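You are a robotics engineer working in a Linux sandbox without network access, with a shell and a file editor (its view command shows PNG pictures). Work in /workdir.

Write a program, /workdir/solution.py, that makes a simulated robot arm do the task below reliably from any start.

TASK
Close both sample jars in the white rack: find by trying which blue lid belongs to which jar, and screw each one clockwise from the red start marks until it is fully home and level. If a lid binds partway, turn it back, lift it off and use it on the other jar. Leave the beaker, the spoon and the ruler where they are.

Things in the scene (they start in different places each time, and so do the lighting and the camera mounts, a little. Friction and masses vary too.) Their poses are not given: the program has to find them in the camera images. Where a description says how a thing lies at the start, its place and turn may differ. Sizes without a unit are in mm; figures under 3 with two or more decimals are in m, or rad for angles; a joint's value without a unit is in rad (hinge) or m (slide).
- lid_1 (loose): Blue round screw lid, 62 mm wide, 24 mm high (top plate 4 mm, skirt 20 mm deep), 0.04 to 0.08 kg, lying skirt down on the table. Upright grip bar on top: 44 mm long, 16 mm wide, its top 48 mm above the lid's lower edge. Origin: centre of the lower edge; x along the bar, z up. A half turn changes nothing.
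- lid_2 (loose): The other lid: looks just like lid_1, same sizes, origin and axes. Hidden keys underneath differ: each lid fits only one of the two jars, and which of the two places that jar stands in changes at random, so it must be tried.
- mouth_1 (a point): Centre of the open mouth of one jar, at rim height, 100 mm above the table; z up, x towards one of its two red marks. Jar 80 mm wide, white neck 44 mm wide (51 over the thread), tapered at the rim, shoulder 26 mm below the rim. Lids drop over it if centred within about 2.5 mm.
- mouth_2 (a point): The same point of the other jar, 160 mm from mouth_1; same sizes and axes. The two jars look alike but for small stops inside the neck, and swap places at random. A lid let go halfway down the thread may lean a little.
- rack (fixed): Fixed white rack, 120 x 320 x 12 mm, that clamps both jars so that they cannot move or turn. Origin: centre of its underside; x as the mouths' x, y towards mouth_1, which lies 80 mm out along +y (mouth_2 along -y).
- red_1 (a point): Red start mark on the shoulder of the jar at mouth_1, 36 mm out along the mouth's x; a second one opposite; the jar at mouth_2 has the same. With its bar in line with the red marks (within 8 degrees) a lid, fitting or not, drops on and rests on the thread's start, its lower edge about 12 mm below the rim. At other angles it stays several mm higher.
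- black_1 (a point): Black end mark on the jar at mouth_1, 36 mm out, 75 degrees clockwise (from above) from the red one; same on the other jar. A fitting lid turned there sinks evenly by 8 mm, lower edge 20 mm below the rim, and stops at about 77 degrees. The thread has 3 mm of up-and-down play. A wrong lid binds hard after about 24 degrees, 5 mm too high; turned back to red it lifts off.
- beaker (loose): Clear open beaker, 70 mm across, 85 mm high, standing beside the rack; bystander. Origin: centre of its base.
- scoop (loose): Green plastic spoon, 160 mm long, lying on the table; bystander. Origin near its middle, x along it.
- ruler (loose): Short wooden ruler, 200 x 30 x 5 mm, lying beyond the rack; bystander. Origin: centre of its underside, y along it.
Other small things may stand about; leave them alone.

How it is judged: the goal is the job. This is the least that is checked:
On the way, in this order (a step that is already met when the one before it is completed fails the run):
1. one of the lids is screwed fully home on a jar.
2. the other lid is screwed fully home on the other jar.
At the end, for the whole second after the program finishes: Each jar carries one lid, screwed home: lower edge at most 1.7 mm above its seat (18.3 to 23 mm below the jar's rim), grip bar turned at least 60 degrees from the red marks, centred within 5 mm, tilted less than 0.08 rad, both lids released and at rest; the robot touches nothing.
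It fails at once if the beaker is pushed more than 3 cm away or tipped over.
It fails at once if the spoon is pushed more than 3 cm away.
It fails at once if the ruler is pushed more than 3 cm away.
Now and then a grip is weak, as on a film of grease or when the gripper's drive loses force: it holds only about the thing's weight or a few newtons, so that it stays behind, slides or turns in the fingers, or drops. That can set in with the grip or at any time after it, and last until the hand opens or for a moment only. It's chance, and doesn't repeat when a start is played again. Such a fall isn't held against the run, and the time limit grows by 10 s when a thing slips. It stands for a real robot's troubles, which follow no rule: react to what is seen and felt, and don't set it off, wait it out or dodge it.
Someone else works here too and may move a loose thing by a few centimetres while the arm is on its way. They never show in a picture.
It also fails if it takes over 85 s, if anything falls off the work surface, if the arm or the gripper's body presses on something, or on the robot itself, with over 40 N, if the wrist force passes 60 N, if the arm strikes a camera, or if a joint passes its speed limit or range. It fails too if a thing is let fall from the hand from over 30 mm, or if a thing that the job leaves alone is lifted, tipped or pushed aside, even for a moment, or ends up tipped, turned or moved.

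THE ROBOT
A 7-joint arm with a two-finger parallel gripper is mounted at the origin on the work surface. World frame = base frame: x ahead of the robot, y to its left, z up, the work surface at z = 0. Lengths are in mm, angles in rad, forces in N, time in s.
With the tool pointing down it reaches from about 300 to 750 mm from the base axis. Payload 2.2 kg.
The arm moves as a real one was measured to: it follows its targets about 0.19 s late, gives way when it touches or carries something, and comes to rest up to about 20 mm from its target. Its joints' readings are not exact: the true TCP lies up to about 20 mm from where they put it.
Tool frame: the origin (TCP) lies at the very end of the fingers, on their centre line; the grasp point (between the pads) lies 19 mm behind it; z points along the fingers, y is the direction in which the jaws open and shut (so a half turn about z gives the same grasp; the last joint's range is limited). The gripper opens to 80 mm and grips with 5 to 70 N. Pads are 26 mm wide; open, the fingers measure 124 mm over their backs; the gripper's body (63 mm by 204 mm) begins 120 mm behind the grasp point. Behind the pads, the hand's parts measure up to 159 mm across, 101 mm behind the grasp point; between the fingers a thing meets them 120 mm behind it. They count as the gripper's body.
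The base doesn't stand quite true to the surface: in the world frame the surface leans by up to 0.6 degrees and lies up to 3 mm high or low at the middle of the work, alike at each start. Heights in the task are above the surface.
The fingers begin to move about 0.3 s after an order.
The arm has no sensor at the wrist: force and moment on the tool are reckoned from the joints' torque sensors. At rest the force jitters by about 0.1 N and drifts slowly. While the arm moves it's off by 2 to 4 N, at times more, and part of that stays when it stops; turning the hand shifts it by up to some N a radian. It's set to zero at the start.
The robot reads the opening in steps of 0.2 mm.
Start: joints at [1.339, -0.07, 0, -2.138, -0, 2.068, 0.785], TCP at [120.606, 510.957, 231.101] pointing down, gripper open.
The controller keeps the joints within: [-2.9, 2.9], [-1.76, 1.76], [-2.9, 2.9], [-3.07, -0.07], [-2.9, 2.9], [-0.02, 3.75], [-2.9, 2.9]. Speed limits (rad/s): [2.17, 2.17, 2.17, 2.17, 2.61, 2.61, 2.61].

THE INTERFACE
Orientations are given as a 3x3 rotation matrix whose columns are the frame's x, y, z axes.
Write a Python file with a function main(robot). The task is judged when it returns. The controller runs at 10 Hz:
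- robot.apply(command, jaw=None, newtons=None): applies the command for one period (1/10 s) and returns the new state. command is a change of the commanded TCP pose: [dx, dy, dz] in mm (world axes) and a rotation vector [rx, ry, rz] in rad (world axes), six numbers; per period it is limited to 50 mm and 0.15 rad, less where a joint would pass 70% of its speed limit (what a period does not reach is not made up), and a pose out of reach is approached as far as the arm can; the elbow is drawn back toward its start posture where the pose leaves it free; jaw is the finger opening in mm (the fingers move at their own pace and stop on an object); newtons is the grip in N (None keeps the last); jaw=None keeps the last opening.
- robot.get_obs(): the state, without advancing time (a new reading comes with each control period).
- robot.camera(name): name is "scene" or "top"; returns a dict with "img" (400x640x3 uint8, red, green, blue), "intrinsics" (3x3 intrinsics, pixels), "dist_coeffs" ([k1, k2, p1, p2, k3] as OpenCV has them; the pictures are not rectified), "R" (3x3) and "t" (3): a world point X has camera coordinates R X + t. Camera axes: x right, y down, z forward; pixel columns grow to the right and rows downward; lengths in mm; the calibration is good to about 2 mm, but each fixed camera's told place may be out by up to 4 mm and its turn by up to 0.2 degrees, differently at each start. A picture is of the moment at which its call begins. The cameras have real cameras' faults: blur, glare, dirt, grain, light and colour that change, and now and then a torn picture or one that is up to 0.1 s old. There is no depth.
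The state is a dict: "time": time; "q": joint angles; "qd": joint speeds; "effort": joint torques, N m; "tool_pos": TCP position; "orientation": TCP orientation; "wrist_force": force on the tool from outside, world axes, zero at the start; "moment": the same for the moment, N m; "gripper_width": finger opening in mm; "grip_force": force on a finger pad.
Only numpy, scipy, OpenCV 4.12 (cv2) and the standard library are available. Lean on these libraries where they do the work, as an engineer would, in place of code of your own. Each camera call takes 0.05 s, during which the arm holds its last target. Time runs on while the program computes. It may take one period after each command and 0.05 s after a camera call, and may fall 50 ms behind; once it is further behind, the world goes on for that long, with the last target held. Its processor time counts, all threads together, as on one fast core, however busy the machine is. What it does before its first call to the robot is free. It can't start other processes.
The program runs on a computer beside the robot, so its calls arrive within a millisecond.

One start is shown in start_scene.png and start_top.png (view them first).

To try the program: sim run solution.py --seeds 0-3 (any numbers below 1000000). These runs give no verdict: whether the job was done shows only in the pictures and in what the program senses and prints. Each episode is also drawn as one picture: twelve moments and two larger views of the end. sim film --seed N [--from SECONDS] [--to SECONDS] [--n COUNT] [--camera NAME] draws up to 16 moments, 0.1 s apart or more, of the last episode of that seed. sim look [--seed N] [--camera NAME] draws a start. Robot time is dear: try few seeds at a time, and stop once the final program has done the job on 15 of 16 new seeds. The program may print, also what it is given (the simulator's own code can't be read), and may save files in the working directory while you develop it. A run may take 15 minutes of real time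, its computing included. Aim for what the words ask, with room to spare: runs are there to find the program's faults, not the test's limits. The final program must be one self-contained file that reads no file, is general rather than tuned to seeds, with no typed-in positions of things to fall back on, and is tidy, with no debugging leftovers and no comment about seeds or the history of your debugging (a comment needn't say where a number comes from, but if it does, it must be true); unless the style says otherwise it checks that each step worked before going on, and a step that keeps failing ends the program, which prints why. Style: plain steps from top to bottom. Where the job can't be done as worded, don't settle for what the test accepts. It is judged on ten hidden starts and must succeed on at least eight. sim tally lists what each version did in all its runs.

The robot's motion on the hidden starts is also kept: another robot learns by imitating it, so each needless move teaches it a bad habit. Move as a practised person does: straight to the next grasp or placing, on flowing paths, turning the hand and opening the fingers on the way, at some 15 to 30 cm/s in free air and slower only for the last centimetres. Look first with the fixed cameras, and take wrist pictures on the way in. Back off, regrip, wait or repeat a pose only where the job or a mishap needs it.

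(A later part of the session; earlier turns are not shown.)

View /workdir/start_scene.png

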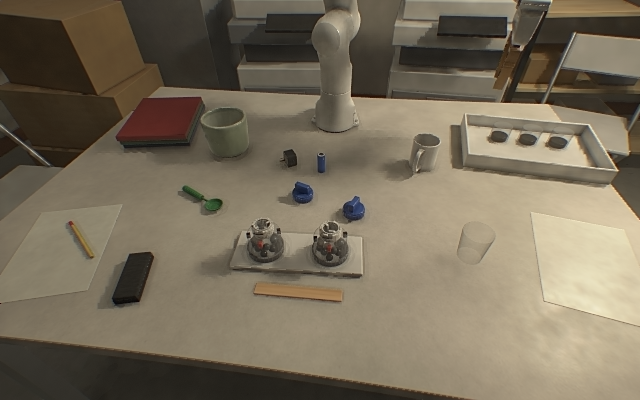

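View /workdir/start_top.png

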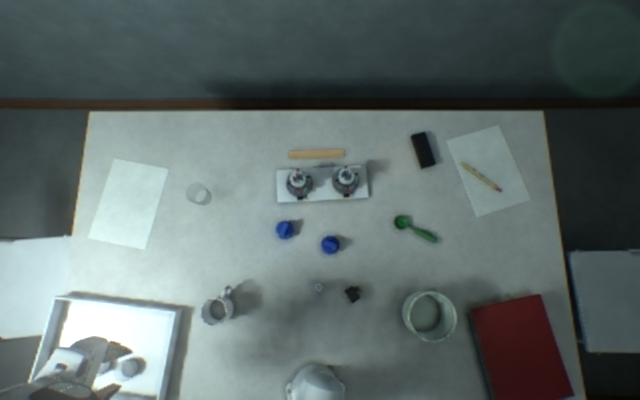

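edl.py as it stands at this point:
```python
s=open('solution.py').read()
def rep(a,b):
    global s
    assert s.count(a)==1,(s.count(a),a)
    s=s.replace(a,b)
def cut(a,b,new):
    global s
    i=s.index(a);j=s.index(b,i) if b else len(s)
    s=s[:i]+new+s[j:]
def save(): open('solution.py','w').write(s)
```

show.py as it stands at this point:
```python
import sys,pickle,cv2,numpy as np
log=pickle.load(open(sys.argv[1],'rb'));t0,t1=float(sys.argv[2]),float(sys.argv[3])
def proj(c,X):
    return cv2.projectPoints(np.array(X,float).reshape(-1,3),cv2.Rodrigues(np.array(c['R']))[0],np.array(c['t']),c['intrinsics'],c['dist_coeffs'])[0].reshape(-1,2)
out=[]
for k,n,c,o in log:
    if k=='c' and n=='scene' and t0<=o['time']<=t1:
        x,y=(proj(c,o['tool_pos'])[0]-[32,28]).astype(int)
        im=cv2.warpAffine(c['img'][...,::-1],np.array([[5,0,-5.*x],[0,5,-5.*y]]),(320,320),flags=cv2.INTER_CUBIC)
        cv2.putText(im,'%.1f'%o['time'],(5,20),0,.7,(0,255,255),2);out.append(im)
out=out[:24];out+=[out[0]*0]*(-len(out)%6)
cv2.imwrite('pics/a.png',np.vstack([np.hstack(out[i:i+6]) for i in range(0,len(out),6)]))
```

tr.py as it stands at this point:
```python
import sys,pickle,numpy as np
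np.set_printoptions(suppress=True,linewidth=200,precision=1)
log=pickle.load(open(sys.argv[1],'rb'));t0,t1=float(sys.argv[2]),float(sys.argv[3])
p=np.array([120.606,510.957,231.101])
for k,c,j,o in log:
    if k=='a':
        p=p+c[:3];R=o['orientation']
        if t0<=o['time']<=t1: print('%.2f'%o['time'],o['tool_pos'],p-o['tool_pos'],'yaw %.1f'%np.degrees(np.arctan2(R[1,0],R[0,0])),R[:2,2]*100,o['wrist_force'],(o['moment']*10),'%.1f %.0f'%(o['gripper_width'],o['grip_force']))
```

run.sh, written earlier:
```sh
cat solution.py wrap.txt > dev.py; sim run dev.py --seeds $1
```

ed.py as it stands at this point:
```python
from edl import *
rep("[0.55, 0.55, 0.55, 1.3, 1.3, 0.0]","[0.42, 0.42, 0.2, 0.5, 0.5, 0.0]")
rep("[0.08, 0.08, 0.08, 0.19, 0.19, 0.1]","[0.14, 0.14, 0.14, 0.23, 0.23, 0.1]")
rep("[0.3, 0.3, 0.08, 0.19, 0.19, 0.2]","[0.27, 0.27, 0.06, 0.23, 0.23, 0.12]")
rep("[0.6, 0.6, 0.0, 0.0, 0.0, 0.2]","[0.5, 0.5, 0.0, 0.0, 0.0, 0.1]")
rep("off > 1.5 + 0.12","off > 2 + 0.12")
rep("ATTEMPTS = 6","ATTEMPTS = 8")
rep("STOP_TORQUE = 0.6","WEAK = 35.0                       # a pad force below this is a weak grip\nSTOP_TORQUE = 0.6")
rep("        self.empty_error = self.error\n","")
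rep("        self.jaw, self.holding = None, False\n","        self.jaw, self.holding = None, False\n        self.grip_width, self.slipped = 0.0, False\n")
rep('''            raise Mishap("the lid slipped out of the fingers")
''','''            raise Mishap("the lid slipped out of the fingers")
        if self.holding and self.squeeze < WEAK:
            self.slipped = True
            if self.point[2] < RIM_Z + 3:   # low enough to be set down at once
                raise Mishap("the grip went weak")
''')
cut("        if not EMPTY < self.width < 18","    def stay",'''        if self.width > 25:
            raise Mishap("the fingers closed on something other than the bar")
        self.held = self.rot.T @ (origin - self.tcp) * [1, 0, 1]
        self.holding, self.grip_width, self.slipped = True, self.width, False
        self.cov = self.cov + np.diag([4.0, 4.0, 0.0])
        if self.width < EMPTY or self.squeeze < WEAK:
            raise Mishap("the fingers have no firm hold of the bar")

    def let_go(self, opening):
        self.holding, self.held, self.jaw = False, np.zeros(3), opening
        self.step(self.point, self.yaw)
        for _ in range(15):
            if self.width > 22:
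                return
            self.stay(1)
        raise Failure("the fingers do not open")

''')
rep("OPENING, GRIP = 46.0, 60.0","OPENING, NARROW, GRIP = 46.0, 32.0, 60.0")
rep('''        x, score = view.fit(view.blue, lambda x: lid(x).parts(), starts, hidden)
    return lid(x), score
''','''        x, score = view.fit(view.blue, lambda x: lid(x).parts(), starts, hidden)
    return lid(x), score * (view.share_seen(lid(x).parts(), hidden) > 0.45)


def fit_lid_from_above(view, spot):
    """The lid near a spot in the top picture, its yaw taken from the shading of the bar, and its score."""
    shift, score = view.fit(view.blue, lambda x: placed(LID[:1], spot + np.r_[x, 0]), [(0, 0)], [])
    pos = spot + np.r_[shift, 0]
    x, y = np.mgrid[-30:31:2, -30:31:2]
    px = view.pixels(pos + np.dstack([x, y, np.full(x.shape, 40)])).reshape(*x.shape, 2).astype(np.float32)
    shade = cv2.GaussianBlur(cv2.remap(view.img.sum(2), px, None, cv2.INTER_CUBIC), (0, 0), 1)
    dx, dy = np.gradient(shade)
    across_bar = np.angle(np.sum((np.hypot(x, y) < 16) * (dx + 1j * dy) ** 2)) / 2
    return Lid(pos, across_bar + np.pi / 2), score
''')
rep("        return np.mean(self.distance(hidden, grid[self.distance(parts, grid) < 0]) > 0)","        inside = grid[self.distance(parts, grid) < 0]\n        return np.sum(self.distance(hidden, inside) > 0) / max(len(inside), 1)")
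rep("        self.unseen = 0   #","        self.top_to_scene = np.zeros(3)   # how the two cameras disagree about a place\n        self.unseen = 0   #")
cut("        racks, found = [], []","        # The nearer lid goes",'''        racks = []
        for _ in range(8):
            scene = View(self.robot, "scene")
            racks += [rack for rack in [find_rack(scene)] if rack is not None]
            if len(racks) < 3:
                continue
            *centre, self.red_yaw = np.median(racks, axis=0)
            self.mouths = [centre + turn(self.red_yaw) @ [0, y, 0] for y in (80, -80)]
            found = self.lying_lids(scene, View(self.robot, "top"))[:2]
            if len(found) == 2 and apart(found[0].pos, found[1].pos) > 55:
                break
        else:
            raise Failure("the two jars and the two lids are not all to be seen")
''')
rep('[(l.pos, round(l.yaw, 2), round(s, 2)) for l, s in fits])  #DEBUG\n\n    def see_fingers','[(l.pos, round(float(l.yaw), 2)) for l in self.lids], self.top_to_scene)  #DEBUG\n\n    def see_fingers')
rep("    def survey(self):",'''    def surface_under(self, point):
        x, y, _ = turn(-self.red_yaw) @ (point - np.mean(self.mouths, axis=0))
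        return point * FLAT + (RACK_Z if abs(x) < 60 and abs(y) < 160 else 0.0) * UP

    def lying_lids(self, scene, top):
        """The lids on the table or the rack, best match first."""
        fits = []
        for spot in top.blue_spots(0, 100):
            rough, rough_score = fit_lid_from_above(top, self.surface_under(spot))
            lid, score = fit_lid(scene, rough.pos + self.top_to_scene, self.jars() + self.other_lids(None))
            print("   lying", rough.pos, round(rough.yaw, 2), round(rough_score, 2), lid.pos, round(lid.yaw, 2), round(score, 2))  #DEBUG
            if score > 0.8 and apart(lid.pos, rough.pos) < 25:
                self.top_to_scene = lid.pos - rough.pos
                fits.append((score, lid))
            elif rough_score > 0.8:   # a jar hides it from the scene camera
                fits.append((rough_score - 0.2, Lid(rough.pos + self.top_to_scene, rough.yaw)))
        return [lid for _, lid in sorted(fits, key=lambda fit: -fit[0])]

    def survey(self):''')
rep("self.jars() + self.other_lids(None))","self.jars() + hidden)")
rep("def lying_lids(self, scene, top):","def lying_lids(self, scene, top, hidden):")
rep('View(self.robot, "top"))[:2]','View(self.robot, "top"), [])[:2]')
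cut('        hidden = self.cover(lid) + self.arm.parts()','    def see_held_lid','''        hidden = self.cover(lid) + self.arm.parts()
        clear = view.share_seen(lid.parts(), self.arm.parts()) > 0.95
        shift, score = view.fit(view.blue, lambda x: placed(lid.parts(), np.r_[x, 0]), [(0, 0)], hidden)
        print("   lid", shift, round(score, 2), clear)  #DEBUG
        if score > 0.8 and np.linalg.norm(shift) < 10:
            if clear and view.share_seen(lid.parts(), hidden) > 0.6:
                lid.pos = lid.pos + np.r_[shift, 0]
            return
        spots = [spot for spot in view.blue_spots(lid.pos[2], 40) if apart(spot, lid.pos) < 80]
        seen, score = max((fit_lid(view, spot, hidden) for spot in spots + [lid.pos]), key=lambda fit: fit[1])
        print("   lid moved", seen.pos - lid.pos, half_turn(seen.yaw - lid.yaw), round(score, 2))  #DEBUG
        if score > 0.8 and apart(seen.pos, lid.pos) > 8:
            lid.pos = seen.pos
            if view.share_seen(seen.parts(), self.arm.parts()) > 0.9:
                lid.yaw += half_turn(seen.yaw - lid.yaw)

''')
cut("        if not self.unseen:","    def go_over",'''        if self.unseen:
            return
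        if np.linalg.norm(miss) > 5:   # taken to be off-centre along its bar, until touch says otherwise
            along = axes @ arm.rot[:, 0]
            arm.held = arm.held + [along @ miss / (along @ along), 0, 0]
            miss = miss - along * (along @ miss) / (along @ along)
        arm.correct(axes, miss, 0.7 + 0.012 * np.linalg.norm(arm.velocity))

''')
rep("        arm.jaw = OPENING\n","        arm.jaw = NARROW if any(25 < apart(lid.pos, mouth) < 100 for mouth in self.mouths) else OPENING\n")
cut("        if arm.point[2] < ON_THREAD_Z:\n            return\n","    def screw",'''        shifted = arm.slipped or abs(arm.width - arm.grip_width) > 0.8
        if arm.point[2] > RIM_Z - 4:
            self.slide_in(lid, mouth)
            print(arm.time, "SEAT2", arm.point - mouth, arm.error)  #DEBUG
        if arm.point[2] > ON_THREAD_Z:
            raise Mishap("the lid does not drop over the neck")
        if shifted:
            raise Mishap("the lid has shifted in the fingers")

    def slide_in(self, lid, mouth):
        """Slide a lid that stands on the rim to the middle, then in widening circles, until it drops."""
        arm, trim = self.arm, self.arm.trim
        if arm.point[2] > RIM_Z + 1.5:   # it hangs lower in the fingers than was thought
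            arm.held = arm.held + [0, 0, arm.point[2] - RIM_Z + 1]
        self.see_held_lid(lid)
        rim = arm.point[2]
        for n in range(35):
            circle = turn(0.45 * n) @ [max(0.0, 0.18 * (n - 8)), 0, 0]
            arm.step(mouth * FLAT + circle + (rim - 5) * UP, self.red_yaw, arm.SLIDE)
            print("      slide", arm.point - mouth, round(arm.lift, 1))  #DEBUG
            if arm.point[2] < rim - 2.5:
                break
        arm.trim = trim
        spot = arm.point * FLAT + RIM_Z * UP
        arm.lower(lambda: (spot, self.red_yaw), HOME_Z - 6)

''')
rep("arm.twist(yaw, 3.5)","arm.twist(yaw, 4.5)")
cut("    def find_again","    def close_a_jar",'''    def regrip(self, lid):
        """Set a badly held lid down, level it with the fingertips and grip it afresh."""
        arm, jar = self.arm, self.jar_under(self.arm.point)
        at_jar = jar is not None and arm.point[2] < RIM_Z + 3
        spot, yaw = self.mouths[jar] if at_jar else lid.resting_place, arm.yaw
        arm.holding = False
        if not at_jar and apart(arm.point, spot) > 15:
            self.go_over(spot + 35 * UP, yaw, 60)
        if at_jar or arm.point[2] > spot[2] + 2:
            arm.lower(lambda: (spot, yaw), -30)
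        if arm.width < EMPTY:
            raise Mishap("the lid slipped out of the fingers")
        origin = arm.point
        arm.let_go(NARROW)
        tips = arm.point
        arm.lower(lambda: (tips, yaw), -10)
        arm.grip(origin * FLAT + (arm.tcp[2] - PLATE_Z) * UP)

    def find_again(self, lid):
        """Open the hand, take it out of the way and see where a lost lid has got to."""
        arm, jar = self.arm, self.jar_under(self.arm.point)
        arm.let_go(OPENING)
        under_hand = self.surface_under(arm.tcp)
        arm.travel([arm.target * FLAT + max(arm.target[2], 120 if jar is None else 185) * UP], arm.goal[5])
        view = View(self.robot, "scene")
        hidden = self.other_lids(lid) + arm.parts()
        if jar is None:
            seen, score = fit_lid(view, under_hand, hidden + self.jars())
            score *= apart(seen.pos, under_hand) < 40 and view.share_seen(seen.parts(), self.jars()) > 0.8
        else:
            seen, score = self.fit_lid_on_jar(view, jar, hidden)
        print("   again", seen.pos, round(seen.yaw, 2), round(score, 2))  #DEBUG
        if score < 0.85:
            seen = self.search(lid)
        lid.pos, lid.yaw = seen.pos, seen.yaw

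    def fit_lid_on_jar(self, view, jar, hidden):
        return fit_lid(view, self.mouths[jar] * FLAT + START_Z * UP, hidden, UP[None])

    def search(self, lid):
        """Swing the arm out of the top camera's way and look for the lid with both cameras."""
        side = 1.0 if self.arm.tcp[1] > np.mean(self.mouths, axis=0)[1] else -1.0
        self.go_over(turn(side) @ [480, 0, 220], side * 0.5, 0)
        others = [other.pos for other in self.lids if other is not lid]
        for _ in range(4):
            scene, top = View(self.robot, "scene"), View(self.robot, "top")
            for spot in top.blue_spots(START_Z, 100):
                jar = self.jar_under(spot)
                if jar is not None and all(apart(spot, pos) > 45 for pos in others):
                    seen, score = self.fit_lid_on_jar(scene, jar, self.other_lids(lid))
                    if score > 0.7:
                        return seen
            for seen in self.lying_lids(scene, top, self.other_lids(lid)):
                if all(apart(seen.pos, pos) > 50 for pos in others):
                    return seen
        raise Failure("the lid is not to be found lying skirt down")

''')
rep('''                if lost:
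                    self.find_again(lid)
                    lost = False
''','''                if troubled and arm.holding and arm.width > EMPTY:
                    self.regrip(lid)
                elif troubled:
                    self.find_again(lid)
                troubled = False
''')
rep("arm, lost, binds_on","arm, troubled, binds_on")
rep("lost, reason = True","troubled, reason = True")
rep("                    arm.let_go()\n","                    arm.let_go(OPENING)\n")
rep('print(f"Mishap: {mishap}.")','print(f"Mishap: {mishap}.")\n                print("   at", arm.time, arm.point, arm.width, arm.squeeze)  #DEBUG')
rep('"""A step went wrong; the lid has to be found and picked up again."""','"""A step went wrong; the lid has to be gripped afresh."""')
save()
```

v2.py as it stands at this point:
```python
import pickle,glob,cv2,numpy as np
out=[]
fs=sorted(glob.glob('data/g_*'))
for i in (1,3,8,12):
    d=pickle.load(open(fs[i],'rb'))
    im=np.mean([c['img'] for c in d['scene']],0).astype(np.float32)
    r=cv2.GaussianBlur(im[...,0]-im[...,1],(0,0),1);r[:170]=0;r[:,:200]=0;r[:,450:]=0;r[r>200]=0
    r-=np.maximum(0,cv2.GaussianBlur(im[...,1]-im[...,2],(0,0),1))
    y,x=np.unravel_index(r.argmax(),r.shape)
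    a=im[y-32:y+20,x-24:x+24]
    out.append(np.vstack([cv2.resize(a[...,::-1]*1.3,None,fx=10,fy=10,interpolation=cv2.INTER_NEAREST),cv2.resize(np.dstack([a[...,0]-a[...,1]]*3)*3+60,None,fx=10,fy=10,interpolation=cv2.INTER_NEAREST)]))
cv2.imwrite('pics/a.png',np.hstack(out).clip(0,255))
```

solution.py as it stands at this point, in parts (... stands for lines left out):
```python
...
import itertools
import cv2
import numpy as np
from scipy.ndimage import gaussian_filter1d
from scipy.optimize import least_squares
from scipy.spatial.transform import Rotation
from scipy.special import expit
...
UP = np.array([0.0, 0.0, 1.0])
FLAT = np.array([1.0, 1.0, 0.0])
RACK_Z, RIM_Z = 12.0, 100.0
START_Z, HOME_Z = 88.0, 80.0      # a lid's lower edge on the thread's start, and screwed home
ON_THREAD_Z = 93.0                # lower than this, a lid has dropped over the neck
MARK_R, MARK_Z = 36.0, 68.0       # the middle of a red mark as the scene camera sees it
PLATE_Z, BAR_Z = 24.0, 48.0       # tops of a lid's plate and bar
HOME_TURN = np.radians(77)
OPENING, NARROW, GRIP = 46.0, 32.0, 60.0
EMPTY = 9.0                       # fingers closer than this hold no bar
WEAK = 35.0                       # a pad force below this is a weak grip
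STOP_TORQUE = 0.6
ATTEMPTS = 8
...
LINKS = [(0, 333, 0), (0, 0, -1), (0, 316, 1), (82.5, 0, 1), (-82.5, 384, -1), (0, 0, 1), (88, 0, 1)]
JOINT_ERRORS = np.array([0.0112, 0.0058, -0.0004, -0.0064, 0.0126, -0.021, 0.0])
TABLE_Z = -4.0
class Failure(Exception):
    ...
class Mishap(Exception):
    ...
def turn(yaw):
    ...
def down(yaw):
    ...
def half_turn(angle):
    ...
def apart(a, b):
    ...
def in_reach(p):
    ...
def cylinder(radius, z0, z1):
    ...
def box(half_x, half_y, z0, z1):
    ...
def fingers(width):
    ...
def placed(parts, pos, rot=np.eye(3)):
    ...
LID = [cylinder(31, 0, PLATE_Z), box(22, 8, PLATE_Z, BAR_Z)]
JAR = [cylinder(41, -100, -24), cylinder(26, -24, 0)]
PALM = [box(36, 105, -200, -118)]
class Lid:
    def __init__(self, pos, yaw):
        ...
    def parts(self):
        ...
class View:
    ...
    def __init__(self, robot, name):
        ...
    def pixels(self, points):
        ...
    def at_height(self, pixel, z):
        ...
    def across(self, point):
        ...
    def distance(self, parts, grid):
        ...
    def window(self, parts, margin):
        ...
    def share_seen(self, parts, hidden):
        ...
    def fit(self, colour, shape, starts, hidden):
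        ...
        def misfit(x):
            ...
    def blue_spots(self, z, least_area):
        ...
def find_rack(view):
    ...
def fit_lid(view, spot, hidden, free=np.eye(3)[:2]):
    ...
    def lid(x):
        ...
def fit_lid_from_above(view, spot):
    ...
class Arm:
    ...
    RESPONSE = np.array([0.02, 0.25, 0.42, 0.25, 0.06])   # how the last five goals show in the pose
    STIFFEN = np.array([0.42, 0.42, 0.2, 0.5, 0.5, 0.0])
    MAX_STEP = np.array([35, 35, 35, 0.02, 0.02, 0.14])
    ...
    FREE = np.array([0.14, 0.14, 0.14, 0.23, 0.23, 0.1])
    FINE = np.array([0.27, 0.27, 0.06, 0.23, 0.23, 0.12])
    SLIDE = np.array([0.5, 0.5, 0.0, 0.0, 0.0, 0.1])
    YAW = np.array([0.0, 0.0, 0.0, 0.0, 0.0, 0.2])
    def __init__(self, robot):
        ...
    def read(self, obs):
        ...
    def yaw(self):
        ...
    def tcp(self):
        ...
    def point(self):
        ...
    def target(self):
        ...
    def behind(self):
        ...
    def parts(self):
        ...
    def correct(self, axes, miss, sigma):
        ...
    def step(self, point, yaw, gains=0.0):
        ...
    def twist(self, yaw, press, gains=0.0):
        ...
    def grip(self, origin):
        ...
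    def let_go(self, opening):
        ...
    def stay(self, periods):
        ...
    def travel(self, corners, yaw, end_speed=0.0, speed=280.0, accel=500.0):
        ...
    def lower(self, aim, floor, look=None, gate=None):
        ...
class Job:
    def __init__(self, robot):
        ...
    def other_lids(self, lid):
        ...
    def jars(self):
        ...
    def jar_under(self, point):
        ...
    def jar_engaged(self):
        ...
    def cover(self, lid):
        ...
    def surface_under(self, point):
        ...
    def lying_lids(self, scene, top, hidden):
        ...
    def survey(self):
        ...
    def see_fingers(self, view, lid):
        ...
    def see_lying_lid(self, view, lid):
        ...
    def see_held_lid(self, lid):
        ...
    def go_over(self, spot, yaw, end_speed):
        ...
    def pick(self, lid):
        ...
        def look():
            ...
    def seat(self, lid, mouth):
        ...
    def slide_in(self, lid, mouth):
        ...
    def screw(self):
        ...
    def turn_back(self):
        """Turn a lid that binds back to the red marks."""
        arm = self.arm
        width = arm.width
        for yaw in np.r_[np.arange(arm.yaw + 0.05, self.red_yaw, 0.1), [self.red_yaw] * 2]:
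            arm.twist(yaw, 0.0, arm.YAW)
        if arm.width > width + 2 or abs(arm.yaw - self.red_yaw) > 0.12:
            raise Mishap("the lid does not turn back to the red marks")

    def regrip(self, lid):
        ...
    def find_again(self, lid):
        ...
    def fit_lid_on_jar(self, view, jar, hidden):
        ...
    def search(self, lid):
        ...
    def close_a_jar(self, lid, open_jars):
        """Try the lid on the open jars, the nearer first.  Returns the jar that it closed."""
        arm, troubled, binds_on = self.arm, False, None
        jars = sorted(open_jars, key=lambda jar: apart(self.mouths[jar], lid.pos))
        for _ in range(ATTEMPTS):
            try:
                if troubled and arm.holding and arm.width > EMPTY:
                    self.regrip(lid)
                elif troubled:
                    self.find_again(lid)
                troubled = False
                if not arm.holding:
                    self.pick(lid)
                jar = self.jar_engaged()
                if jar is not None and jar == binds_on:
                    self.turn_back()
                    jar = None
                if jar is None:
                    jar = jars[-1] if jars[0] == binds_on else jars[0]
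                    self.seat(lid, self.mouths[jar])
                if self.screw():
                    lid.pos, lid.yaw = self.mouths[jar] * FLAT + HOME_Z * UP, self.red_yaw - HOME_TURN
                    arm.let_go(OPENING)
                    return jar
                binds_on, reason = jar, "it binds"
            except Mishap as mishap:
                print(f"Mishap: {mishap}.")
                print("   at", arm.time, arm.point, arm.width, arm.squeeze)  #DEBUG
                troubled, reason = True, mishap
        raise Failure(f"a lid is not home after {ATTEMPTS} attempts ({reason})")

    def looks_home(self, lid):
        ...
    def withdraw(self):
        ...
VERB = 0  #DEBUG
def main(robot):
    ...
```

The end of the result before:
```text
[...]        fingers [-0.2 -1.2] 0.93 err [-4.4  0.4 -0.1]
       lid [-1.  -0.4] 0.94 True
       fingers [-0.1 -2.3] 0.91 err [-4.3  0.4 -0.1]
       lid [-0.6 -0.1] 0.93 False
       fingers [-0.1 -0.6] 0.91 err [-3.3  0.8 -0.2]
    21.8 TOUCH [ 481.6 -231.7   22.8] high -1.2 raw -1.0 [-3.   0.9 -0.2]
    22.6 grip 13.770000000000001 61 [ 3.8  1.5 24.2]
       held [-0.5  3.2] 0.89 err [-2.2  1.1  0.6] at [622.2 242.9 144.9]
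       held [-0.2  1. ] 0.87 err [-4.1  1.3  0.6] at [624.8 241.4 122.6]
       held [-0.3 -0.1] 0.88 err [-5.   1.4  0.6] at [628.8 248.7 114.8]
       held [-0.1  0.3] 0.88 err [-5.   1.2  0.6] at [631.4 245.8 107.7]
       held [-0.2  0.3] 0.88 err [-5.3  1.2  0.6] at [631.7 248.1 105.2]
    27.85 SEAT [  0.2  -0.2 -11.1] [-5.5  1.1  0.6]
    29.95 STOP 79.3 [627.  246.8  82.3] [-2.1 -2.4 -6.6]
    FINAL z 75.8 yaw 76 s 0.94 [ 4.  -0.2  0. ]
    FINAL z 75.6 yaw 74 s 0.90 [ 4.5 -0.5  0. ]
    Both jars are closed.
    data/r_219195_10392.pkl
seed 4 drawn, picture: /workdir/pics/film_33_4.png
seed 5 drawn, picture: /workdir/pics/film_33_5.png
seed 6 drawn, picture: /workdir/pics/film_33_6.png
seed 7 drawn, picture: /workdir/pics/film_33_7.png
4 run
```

```bash
cd /workdir; cat > ed.py <<'E'
from edl import *
cut("        for yaw in np.r_[np.arange(arm.yaw + 0.05","    def regrip",'''        for n, yaw in enumerate(np.minimum(arm.yaw + 0.1 * np.arange(1, 22), self.red_yaw)):
            arm.twist(yaw, 0.0, arm.YAW)
            if arm.width > width + 2:
                break
            if arm.yaw > self.red_yaw - 0.08:
                return
        raise Mishap("the lid does not turn back to the red marks")

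''')
rep("for n, yaw in enumerate(np.minimum(arm.yaw + 0.1 * np.arange(1, 22), self.red_yaw)):","for yaw in np.minimum(arm.yaw + 0.1 * np.arange(1, 22), self.red_yaw):")
rep("        shifted = arm.slipped or abs(arm.width - arm.grip_width) > 0.8\n","")
cut("        if arm.point[2] > ON_THREAD_Z:\n            raise","    def slide_in",'''        if arm.slipped:
            raise Mishap("the grip went weak on the way")
        if arm.point[2] > START_Z + 2.5:
            raise Mishap("the lid does not sit down on the thread's start")

''')
rep("        self.grip_width, self.slipped = 0.0, False\n","")
rep("self.jaw, self.holding = None, False","self.jaw, self.holding, self.slipped = None, False, False")
rep("self.holding, self.grip_width, self.slipped = True, self.width, False","self.holding, self.slipped = True, False")
rep("(rim - 5) * UP","(rim - 4) * UP");rep("rim - 2.5","rim - 2");rep("[0.5, 0.5, 0.0, 0.0, 0.0, 0.1]","[0.7, 0.7, 0.0, 0.0, 0.0, 0.1]")
rep('''                binds_on, reason = jar, "it binds"
''','''                # Binding on the last jar left points to a crooked grip.
                troubled = len(jars) == 1 or binds_on is not None
                binds_on, reason = jar, "it binds"
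''')
save()
E
python3 ed.py; sh run.sh 8-11 | grep -v -e "held" -e fingers.*err -e "lying" -e "lid \["
cat > prof.py <<'E'
import sys,pickle,cv2,numpy as np
im=np.full((330*len(sys.argv[1:]),1800,3),255,np.uint8)
for k,f in enumerate(sys.argv[1:]):
    L=[l[3] for l in pickle.load(open(f,'rb')) if l[0]=='a'];t=np.array([o['time'] for o in L]);p=np.array([o['tool_pos'] for o in L])
    v=np.linalg.norm(np.gradient(p,t,axis=0),axis=1);y=np.unwrap([np.arctan2(o['orientation'][1,0],o['orientation'][0,0]) for o in L])
    for s in range(0,45): cv2.line(im,(s*45,330*k),(s*45,330*k+320),(225,225,225))
    for s in (0,100,200,300): cv2.line(im,(0,330*k+320-s),(1800,330*k+320-s),(225,225,225))
    for d,c in((v,(0,0,255)),(p[:,2],(255,0,0)),(y*60+150,(0,160,0)),([o['gripper_width'] for o in L],(0,0,0))):
        cv2.polylines(im,[np.c_[t*45,330*k+320-np.array(d)].astype(np.int32)],False,c,1,cv2.LINE_AA)
cv2.imwrite('pics/a.png',im)
E
python3 prof.py $(ls -t data/r_* | head -4)
```

View /workdir/pics/a.png

```text
seed 8: ran (26.7 s)
  peaks (forces smoothed over 0.04 s; joint_speed as a share of its limit): {'wrist_N': 7.01, 'joint_speed': 0.54}; upsets: ['lid_1 was moved 16 mm at 1.5 s']
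  printed:
    jars [array([602.9, 236.9, 100. ]), array([622.7,  78.1, 100. ])] 0.12415210746116888 [(array([342.6, 301.6,   0. ]), 0.99), (array([ 580.7, -219.6,    0. ]), 0.06)] [9.7 0.3 0. ]
       lid moved [ 8.6 13.3  0. ] 0.007439011121353589 0.92
    4.15 TOUCH [351.  316.1  22.6] high -1.4 raw 0.2 [ 6.8 -3.5 -1.6]
    4.95 grip 13.617 60 [ 3.1  2.3 24.5]
    9.15 SEAT [ -0.2   2.1 -11.7] [ 4.1 -0.2 -0.3]
    11.15 STOP 77.2 [601.6 234.   81.1] [-1.1 -5.  -7.2]
    16.2 TOUCH [ 579.  -219.4   23.2] high -0.8 raw -0.4 [ 2.7  0.6 -0.4]
    17.0 grip 13.770000000000001 60 [ 2.2  1.2 24. ]
    21.7 SEAT [  2.2  -1.8 -12.2] [ 2.3 -0.6  0.1]
    23.7 STOP 76.8 [623.3  73.   81.3] [-1.5 -3.3 -6.5]
    FINAL z 76.1 yaw 71 s 0.91 [ 4.5 -2.1  0. ]
    FINAL z 74.6 yaw 77 s 0.91 [ 5.9 -0.9  0. ]
    Both jars are closed.
    data/r_219298_10932.pkl
seed 9: ran (27.95 s)
  peaks (forces smoothed over 0.04 s; joint_speed as a share of its limit): {'wrist_N': 9.03, 'joint_speed': 0.4}; upsets: ['lid_1 was moved 22 mm at 15.0 s']
  printed:
    jars [array([575.9, -35.3, 100. ]), array([ 598.3, -193.8,  100. ])] 0.14075282226217356 [(array([ 486.4, -225.8,    0. ]), 0.35), (array([430. , 250.1,   0. ]), 1.37)] [-3.9  1.2  0. ]
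    5.6 TOUCH [ 488.4 -224.5   22.8] high -1.2 raw -0.9 [ 0.4  2.6 -0.3]
    6.4 grip 13.770000000000001 61 [ 4.7  1.4 24. ]
    9.9 SEAT [  0.6  -0.1 -11.7] [-2.4  1.   0.8]
    12.1 STOP 81.0 [ 596.9 -199.4   80.9] [-1.9 -5.5 -7.4]
       lid moved [-18.7 -10.8   0. ] 0.01219140300890098 0.93
    17.95 TOUCH [411.9 239.7  24.8] high 0.8 raw -0.2 [-6.8  0.4  1. ]
    18.75 grip 13.617 60 [ 2.1  0.7 24.6]
    22.95 SEAT [ -1.5   0.7 -12.3] [-4.1  0.7  0.4]
    24.95 STOP 77.6 [572.1 -37.8  80.4] [-2.2 -3.1 -7.2]
    FINAL z 77.2 yaw 75 s 0.94 [3. 1. 0.]
    FINAL z 77.3 yaw 78 s 0.93 [2.8 0.1 0. ]
    Both jars are closed.
    data/r_219302_9517.pkl
seed 10: ran (33.25 s)
  peaks (forces smoothed over 0.04 s; joint_speed as a share of its limit): {'wrist_N': 10.16, 'joint_speed': 0.62}
  printed:
    jars [array([565.4,  13.1, 100. ]), array([ 538.3, -144.6,  100. ])] -0.17014264830711176 [(array([542.1, 263.4,   0. ]), 1.27), (array([ 370. , -259.2,    0. ]), 0.84)] [6.  3.3 0. ]
    4.85 TOUCH [542.8 264.6  25.8] high 1.8 raw 0.5 [-11.1   1.5   1.3]
    5.65 grip 13.617 60 [ 0.7  2.1 24.8]
    9.95 SEAT [ -0.9   1.  -13.2] [-11.3   3.4  -0.4]
    10.85 STOP 31.3 [560.1   7.1  84.7] [-4.4 -7.  -2.1]
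    15.15 SEAT [ -0.4   0.1 -13.8] [-10.1   3.   -0.4]
    17.35 STOP 80.9 [ 525.1 -155.5   79.1] [-12.8 -11.1  -7.1]
    22.45 TOUCH [ 371.  -259.4   21.5] high -2.5 raw -1.8 [-5.3  2.7 -0.7]
    23.25 grip 13.770000000000001 60 [ 3.   0.5 24.4]
    28.15 SEAT [  0.3  -0.7 -12. ] [-2.9  2.4  0.9]
    30.25 STOP 78.9 [560.    8.3  80.9] [-5.8 -4.2 -7.1]
    FINAL z 78.2 yaw 77 s 0.92 [2.2 0.3 0. ]
    FINAL z 78.3 yaw 76 s 0.91 [ 2.2 -0.6  0. ]
    Both jars are closed.
    data/r_219304_9749.pkl
seed 11: ran (27.95 s)
  peaks (forces smoothed over 0.04 s; joint_speed as a share of its limit): {'wrist_N': 8.98, 'joint_speed': 0.46}
  printed:
    jars [array([579.2, -39.7, 100. ]), array([ 542.7, -195.4,  100. ])] -0.23030315996957726 [(array([436.4, 185.9,   0. ]), 1.75), (array([451.2, -15.4,   0. ]), -0.48)] [7.6 1.  0. ]
    4.4 TOUCH [434.6 187.   23.9] high -0.1 raw -0.0 [ 0.1 -4.4 -0.1]
    5.3 grip 15.759000000000002 5 [ 1.   2.8 23.9]
    Mishap: the fingers have no firm hold of the bar.
       at 5.3 [435.2 186.4  -0. ] 15.759000000000002 4.937236494733952
    7.1 grip 12.852 60 [ 0.2  5.1 24.5]
    11.8 SEAT [  0.6   1.1 -13.4] [-2.  -2.6  0. ]
    14.0 STOP 81.0 [578.4 -40.   79.3] [-1.4 -1.5 -7.3]
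    18.15 TOUCH [449.3 -14.8  23. ] high -1.0 raw -1.1 [-1.2 -2.9  0. ]
    18.95 grip 12.852 60 [ 2.7  0.7 24.2]
    22.75 SEAT [  0.6   0.1 -12.7] [ 0.4 -2.9  0.6]
    24.95 STOP 81.9 [ 543.5 -195.1   79.9] [ 0.2  0.3 -7.4]
    FINAL z 77.5 yaw 78 s 0.94 [2.5 0.1 0. ]
    FINAL z 77.4 yaw 78 s 0.96 [2.7 1.2 0. ]
    Both jars are closed.
    data/r_219302_10890.pkl
seed 8 drawn, picture: /workdir/pics/film_37_8.png
seed 9 drawn, picture: /workdir/pics/film_37_9.png
seed 10 drawn, picture: /workdir/pics/film_37_10.png
seed 11 drawn, picture: /workdir/pics/film_37_11.png
4 run
```

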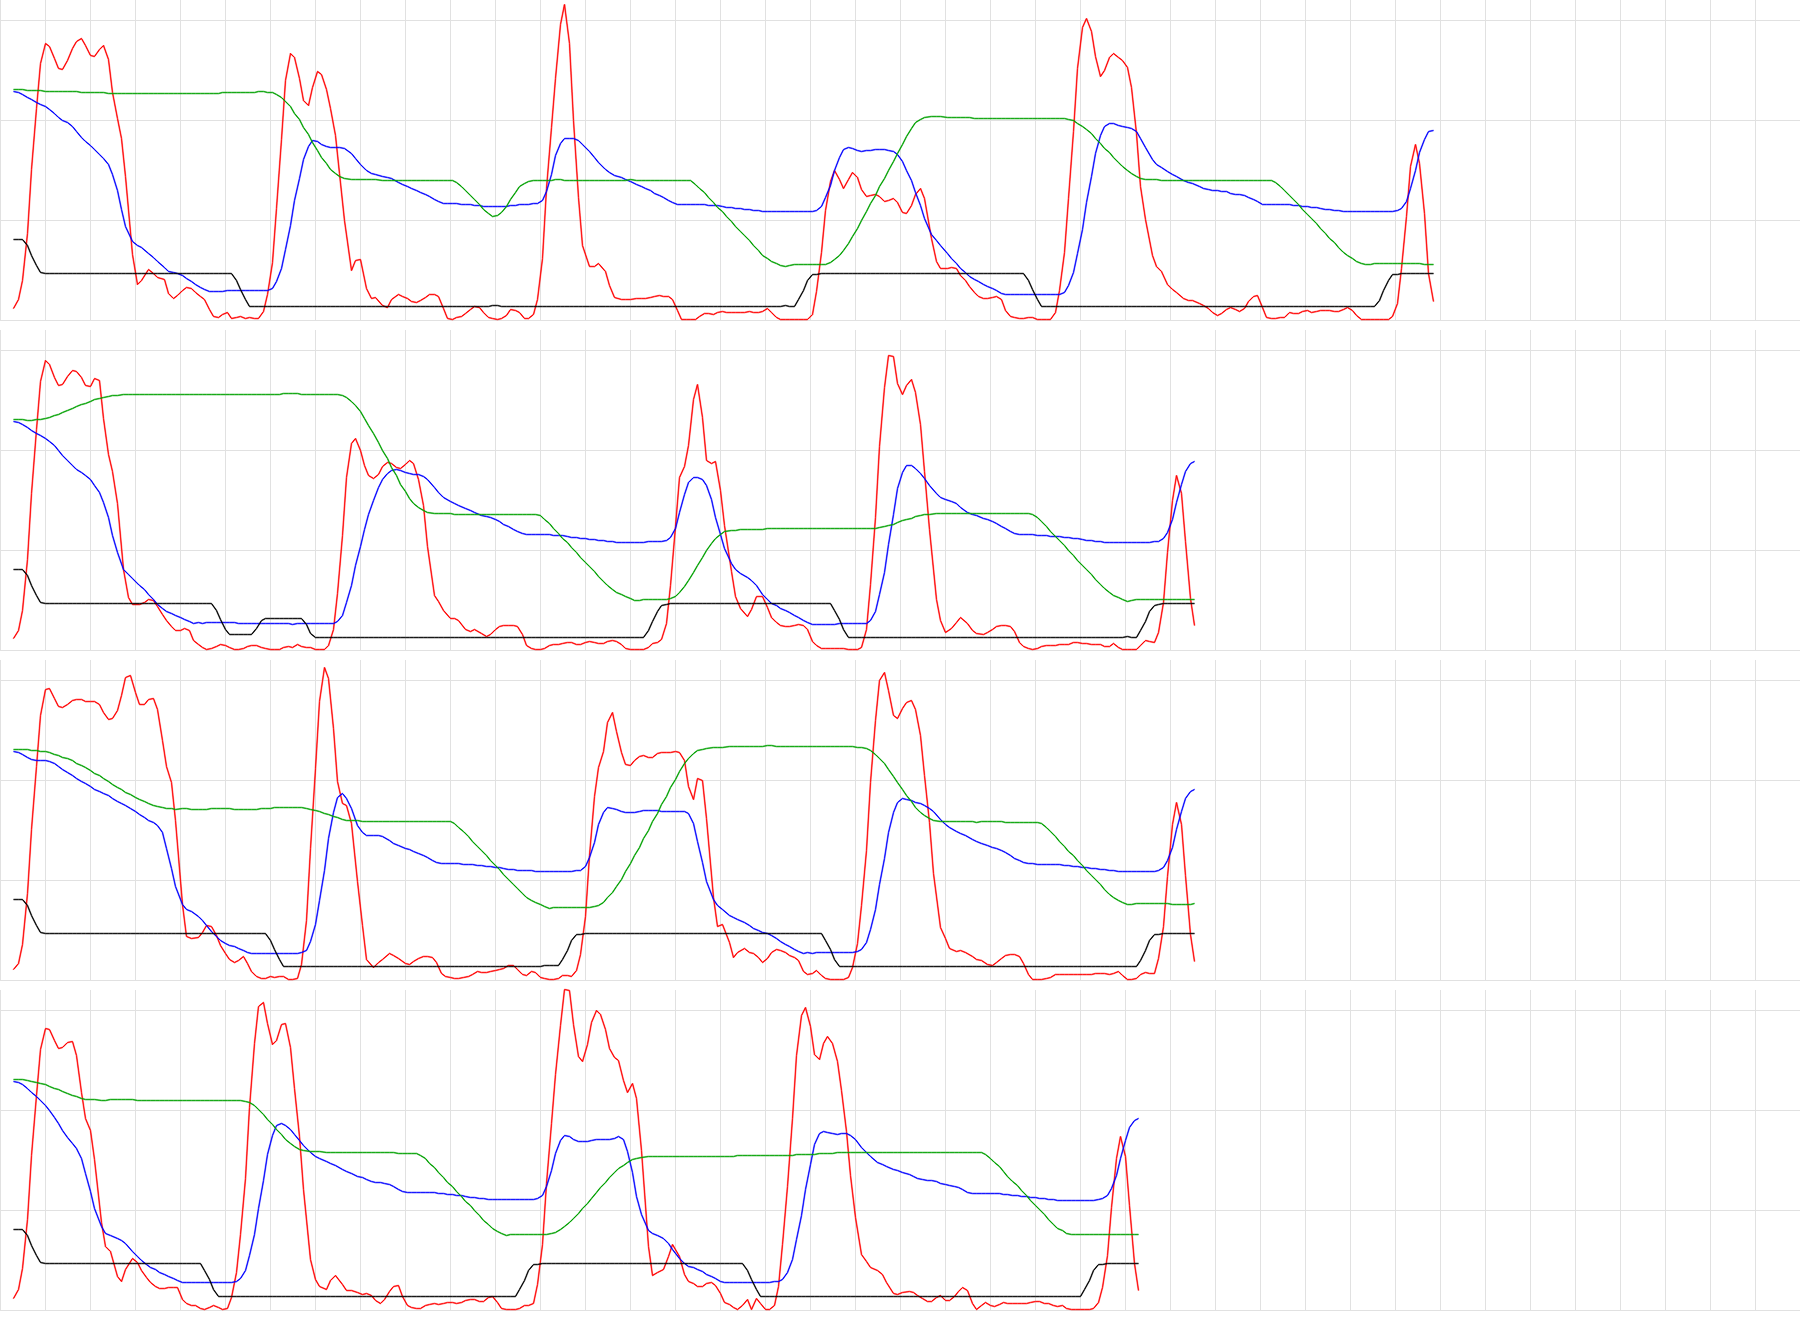

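```bash
cd /workdir; python3 show.py data/r_219304_9749.pkl 1 30; python3 tr.py data/r_219304_9749.pkl 4.6 5.9;python3 tr.py data/r_219304_9749.pkl 15 18.2
```

View /workdir/pics/a.png

```text
4.65 [567.1 260.3  28.9] [ 8.7  0.5 -1.3] yaw 73.4 [3.1 1. ] [-1.9 -0.1  1.5] [ 1.2  2.3 -2. ] 46.1 1
4.75 [567.5 260.5  28.9] [ 8.3  0.1 -3.6] yaw 73.5 [3.2 1. ] [-2.1 -0.2  1.9] [ 1.1  2.6 -2.4] 46.1 1
4.85 [567.8 260.5  28.7] [ 7.8 -0.3 -6.2] yaw 73.5 [3.2 1.1] [-2.5 -0.   3.2] [ 0.9  3.4 -2.7] 46.1 2
4.95 [568.  260.5  28.6] [7.8 0.6 3.4] yaw 73.6 [3.2 1.2] [-2.9  0.4  4.1] [ 0.9  4.5 -2.3] 46.1 3
5.05 [568.8 260.7  29.2] [6.9 0.4 2.5] yaw 73.8 [3.4 1.1] [-1.3  0.2  0.8] [ 0.1  1.8 -1.4] 46.1 1
5.15 [569.2 260.6  29.4] [6.1 0.6 2.3] yaw 74.0 [3.5 1. ] [-1.5 -0.   0. ] [ 0.4 -0.4 -2.3] 46.1 0
5.25 [569.1 260.7  29.2] [6.1 0.8 3.2] yaw 74.1 [3.5 1. ] [-1.9 -0.   0.8] [ 0.3  1.  -2.2] 39.8 1
5.35 [569.4 261.1  29.5] [5.9 0.4 3.4] yaw 74.2 [3.5 1. ] [-1.2  0.4  0.4] [-0.3  0.7 -1. ] 30.3 1
5.45 [569.5 261.2  29.5] [5.7 0.2 3.5] yaw 74.3 [3.5 1.1] [-1.   0.6  0.8] [-0.8  1.2 -0.5] 20.3 1
5.55 [569.8 261.1  29.6] [5.4 0.3 3.4] yaw 74.4 [3.5 1.1] [-1.2  0.4  0.1] [-0.5 -0.8 -1.7] 13.6 60
5.65 [569.9 261.   29.6] [5.2 0.4 3.4] yaw 74.5 [3.5 1.1] [-2.1  0.4  1.5] [-1.6 -0.7 -2.3] 13.6 60
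5.75 [570.  261.   29.6] [ 5.2 -0.5  5.4] yaw 74.5 [3.5 1.1] [-2.2  0.2  1.6] [-1.3 -0.7 -2.7] 13.6 60
5.85 [570.2 260.8  29.6] [ 4.9 -3.5 11.5] yaw 74.5 [3.5 1.1] [-1.9  0.4 -0.1] [-0.3 -0.6 -2.3] 13.6 60
15.05 [ 551.3 -157.3  115.5] [ 1.7 -2.2 -1.5] yaw -9.6 [ 2.8 -1.7] [0.4 2.2 2.4] [ 0.9  5.5 -0.3] 13.6 60
15.15 [ 551.3 -157.3  115.5] [ 1.7 -2.2 -3.8] yaw -9.6 [ 2.8 -1.7] [0.6 2.4 2.3] [ 0.6  6.2 -0.1] 13.6 60
15.25 [ 551.3 -157.3  115.4] [ 1.6 -1.7  0.2] yaw -9.7 [ 2.9 -1.6] [0.1 2.9 3.4] [ 1.8  6.9 -0.4] 13.6 60
15.35 [ 551.3 -157.3  115.4] [ 1.7 -1.2 -0.3] yaw -10.5 [ 2.9 -1.6] [0.  2.8 3.1] [4.1 5.8 0.6] 13.6 60
15.45 [ 551.3 -157.1  115.4] [ 1.7 -1.  -0.4] yaw -13.5 [ 2.9 -1.6] [0.9 2.3 3. ] [-0.5  7.7  0.4] 13.6 60
15.55 [ 551.2 -157.3  115.4] [ 1.9 -0.5 -0.1] yaw -17.5 [ 2.8 -1.7] [ 0.5 -0.6  2.4] [-4.7  6.8  1.4] 13.6 60
15.65 [ 551.3 -157.9  115.4] [2.  0.4 0.1] yaw -21.8 [ 2.8 -1.9] [ 2.9  0.3 -0.1] [-6.6  3.7 -0.6] 13.6 60
15.75 [ 551.1 -158.4  114.9] [2.3 1.  0.6] yaw -26.3 [ 2.7 -2.2] [ 3.  -0.8  1.7] [-6.4  6.5  0.9] 13.6 60
15.85 [ 550.8 -158.6  114.5] [2.7 1.1 0.6] yaw -30.9 [ 2.6 -2.3] [ 2.7 -0.9  0.1] [-5.7  4.5  0.5] 13.6 60
15.95 [ 550.6 -159.   114. ] [3.1 1.1 0.7] yaw -35.5 [ 2.5 -2.4] [ 2.3 -1.   0.8] [-6.6  6.9  0. ] 13.6 60
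16.05 [ 550.1 -159.6  113.4] [3.5 1.3 0.9] yaw -40.1 [ 2.4 -2.5] [2.8 0.1 0.6] [-6.8  6.2 -2.1] 13.6 60
16.15 [ 549.8 -160.   112.9] [3.8 1.3 0.9] yaw -44.7 [ 2.2 -2.5] [ 1.6 -0.7  0.3] [-5.5  4.2 -1.3] 13.6 60
16.25 [ 549.5 -160.3  112.4] [3.9 1.  0.9] yaw -49.3 [ 2.1 -2.6] [ 2.9 -0.8  0.9] [-6.1  6.7 -1.8] 13.6 60
16.35 [ 549.2 -160.8  111.8] [4.1 0.8 1. ] yaw -53.9 [ 2.  -2.7] [ 3.6 -1.2  0.7] [-6.   4.8 -1.9] 13.6 60
16.45 [ 548.8 -161.1  111.3] [4.2 0.6 1. ] yaw -58.5 [ 1.9 -2.8] [3.2 0.1 0.8] [-6.1  4.6 -3.9] 13.6 60
16.55 [ 548.5 -161.5  110.8] [4.2 0.3 1. ] yaw -63.0 [ 1.8 -2.8] [ 1.5 -0.9  2. ] [-4.6  7.6 -1.8] 13.6 60
16.65 [ 548.1 -162.   110.2] [4.4 0.2 1.1] yaw -67.6 [ 1.6 -2.9] [ 3.8 -1.8  1. ] [-4.   4.7 -1.4] 13.6 60
16.75 [ 547.8 -162.4  109.7] [4.4 0.  1.1] yaw -72.2 [ 1.5 -2.9] [ 2.9 -0.9  2.1] [-3.5  6.6 -2.9] 13.6 60
16.85 [ 547.5 -162.8  109.1] [ 4.4 -0.2  1.1] yaw -76.7 [ 1.4 -3. ] [ 2.3 -1.1  3. ] [-1.3  7.3 -2.3] 13.6 60
16.95 [ 547.1 -163.2  108.6] [ 4.2 -0.5  1.1] yaw -81.2 [ 1.3 -3. ] [ 1.3 -0.9  3.6] [ 1.8 14.4 -2.3] 13.6 60
17.05 [ 546.  -163.1  108.2] [ 4.9 -1.2  0.9] yaw -84.6 [ 0.9 -3. ] [-1.2  1.   5.8] [-0.3 16.1 -1.8] 13.6 60
17.15 [ 544.9 -163.4  108.2] [ 5.3 -1.4  0.6] yaw -87.1 [ 0.5 -2.9] [-2.  -0.1  7.6] [ 2.5 19.   0.3] 13.8 61
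17.25 [ 544.4 -163.6  108.2] [ 4.9 -1.6  0.5] yaw -89.1 [ 0.4 -2.8] [-1.   0.4  7.8] [ 3.  19.1  3.8] 13.8 61
17.35 [ 544.4 -163.6  108.2] [ 4.1 -1.9  0.5] yaw -90.7 [ 0.4 -2.8] [-1.4  0.3  7.7] [ 2.7 17.8  7.4] 13.9 62
17.45 [ 544.4 -163.7  108.2] [ 2.5 -1.9  4.8] yaw -92.2 [ 0.4 -2.8] [-0.3 -0.5  6.4] [ 3.1 17.2  8.8] 14.1 63
17.55 [ 544.4 -163.7  108.3] [ 2.1 -1.9  4.7] yaw -91.2 [ 0.3 -3.1] [-0.5  0.1  4.4] [ 3.4 13.4  6.5] 13.9 61
17.65 [ 544.4 -163.7  108.3] [ 1.7 -1.9  4.9] yaw -90.1 [ 0.3 -3.2] [0.9 0.3 4.7] [ 4.4 13.4  2.4] 13.8 61
17.75 [ 544.3 -163.8  108.3] [ 1.4 -1.9  5.3] yaw -90.0 [ 0.3 -3.2] [ 3.5 -0.9  0.2] [ 1.3  4.2 -3.8] 20.0 0
17.85 [ 544.3 -163.8  108.3] [ 1.2 -1.8  5.5] yaw -90.0 [ 0.3 -3.2] [ 3.5 -0.3  1.1] [ 0.9  4.3 -4.5] 29.5 1
17.95 [ 544.3 -163.8  108.3] [ 1.2 -1.8  8.1] yaw -90.0 [ 0.3 -3.2] [ 3.1 -0.9  1.4] [ 1.6  4.9 -3.6] 39.5 1
18.05 [ 544.4 -163.9  108.3] [ 1.2 -1.7 15.4] yaw -90.1 [ 0.3 -3.2] [ 3.2 -0.7  1.2] [ 1.6  4.7 -3.7] 45.1 1
18.15 [ 544.9 -164.1  109.2] [ 0.4 -1.6 26.5] yaw -90.1 [ 0.5 -3.2] [ 3.5 -0.6 -1.5] [ 0.7  1.8 -3.4] 45.9 0
```

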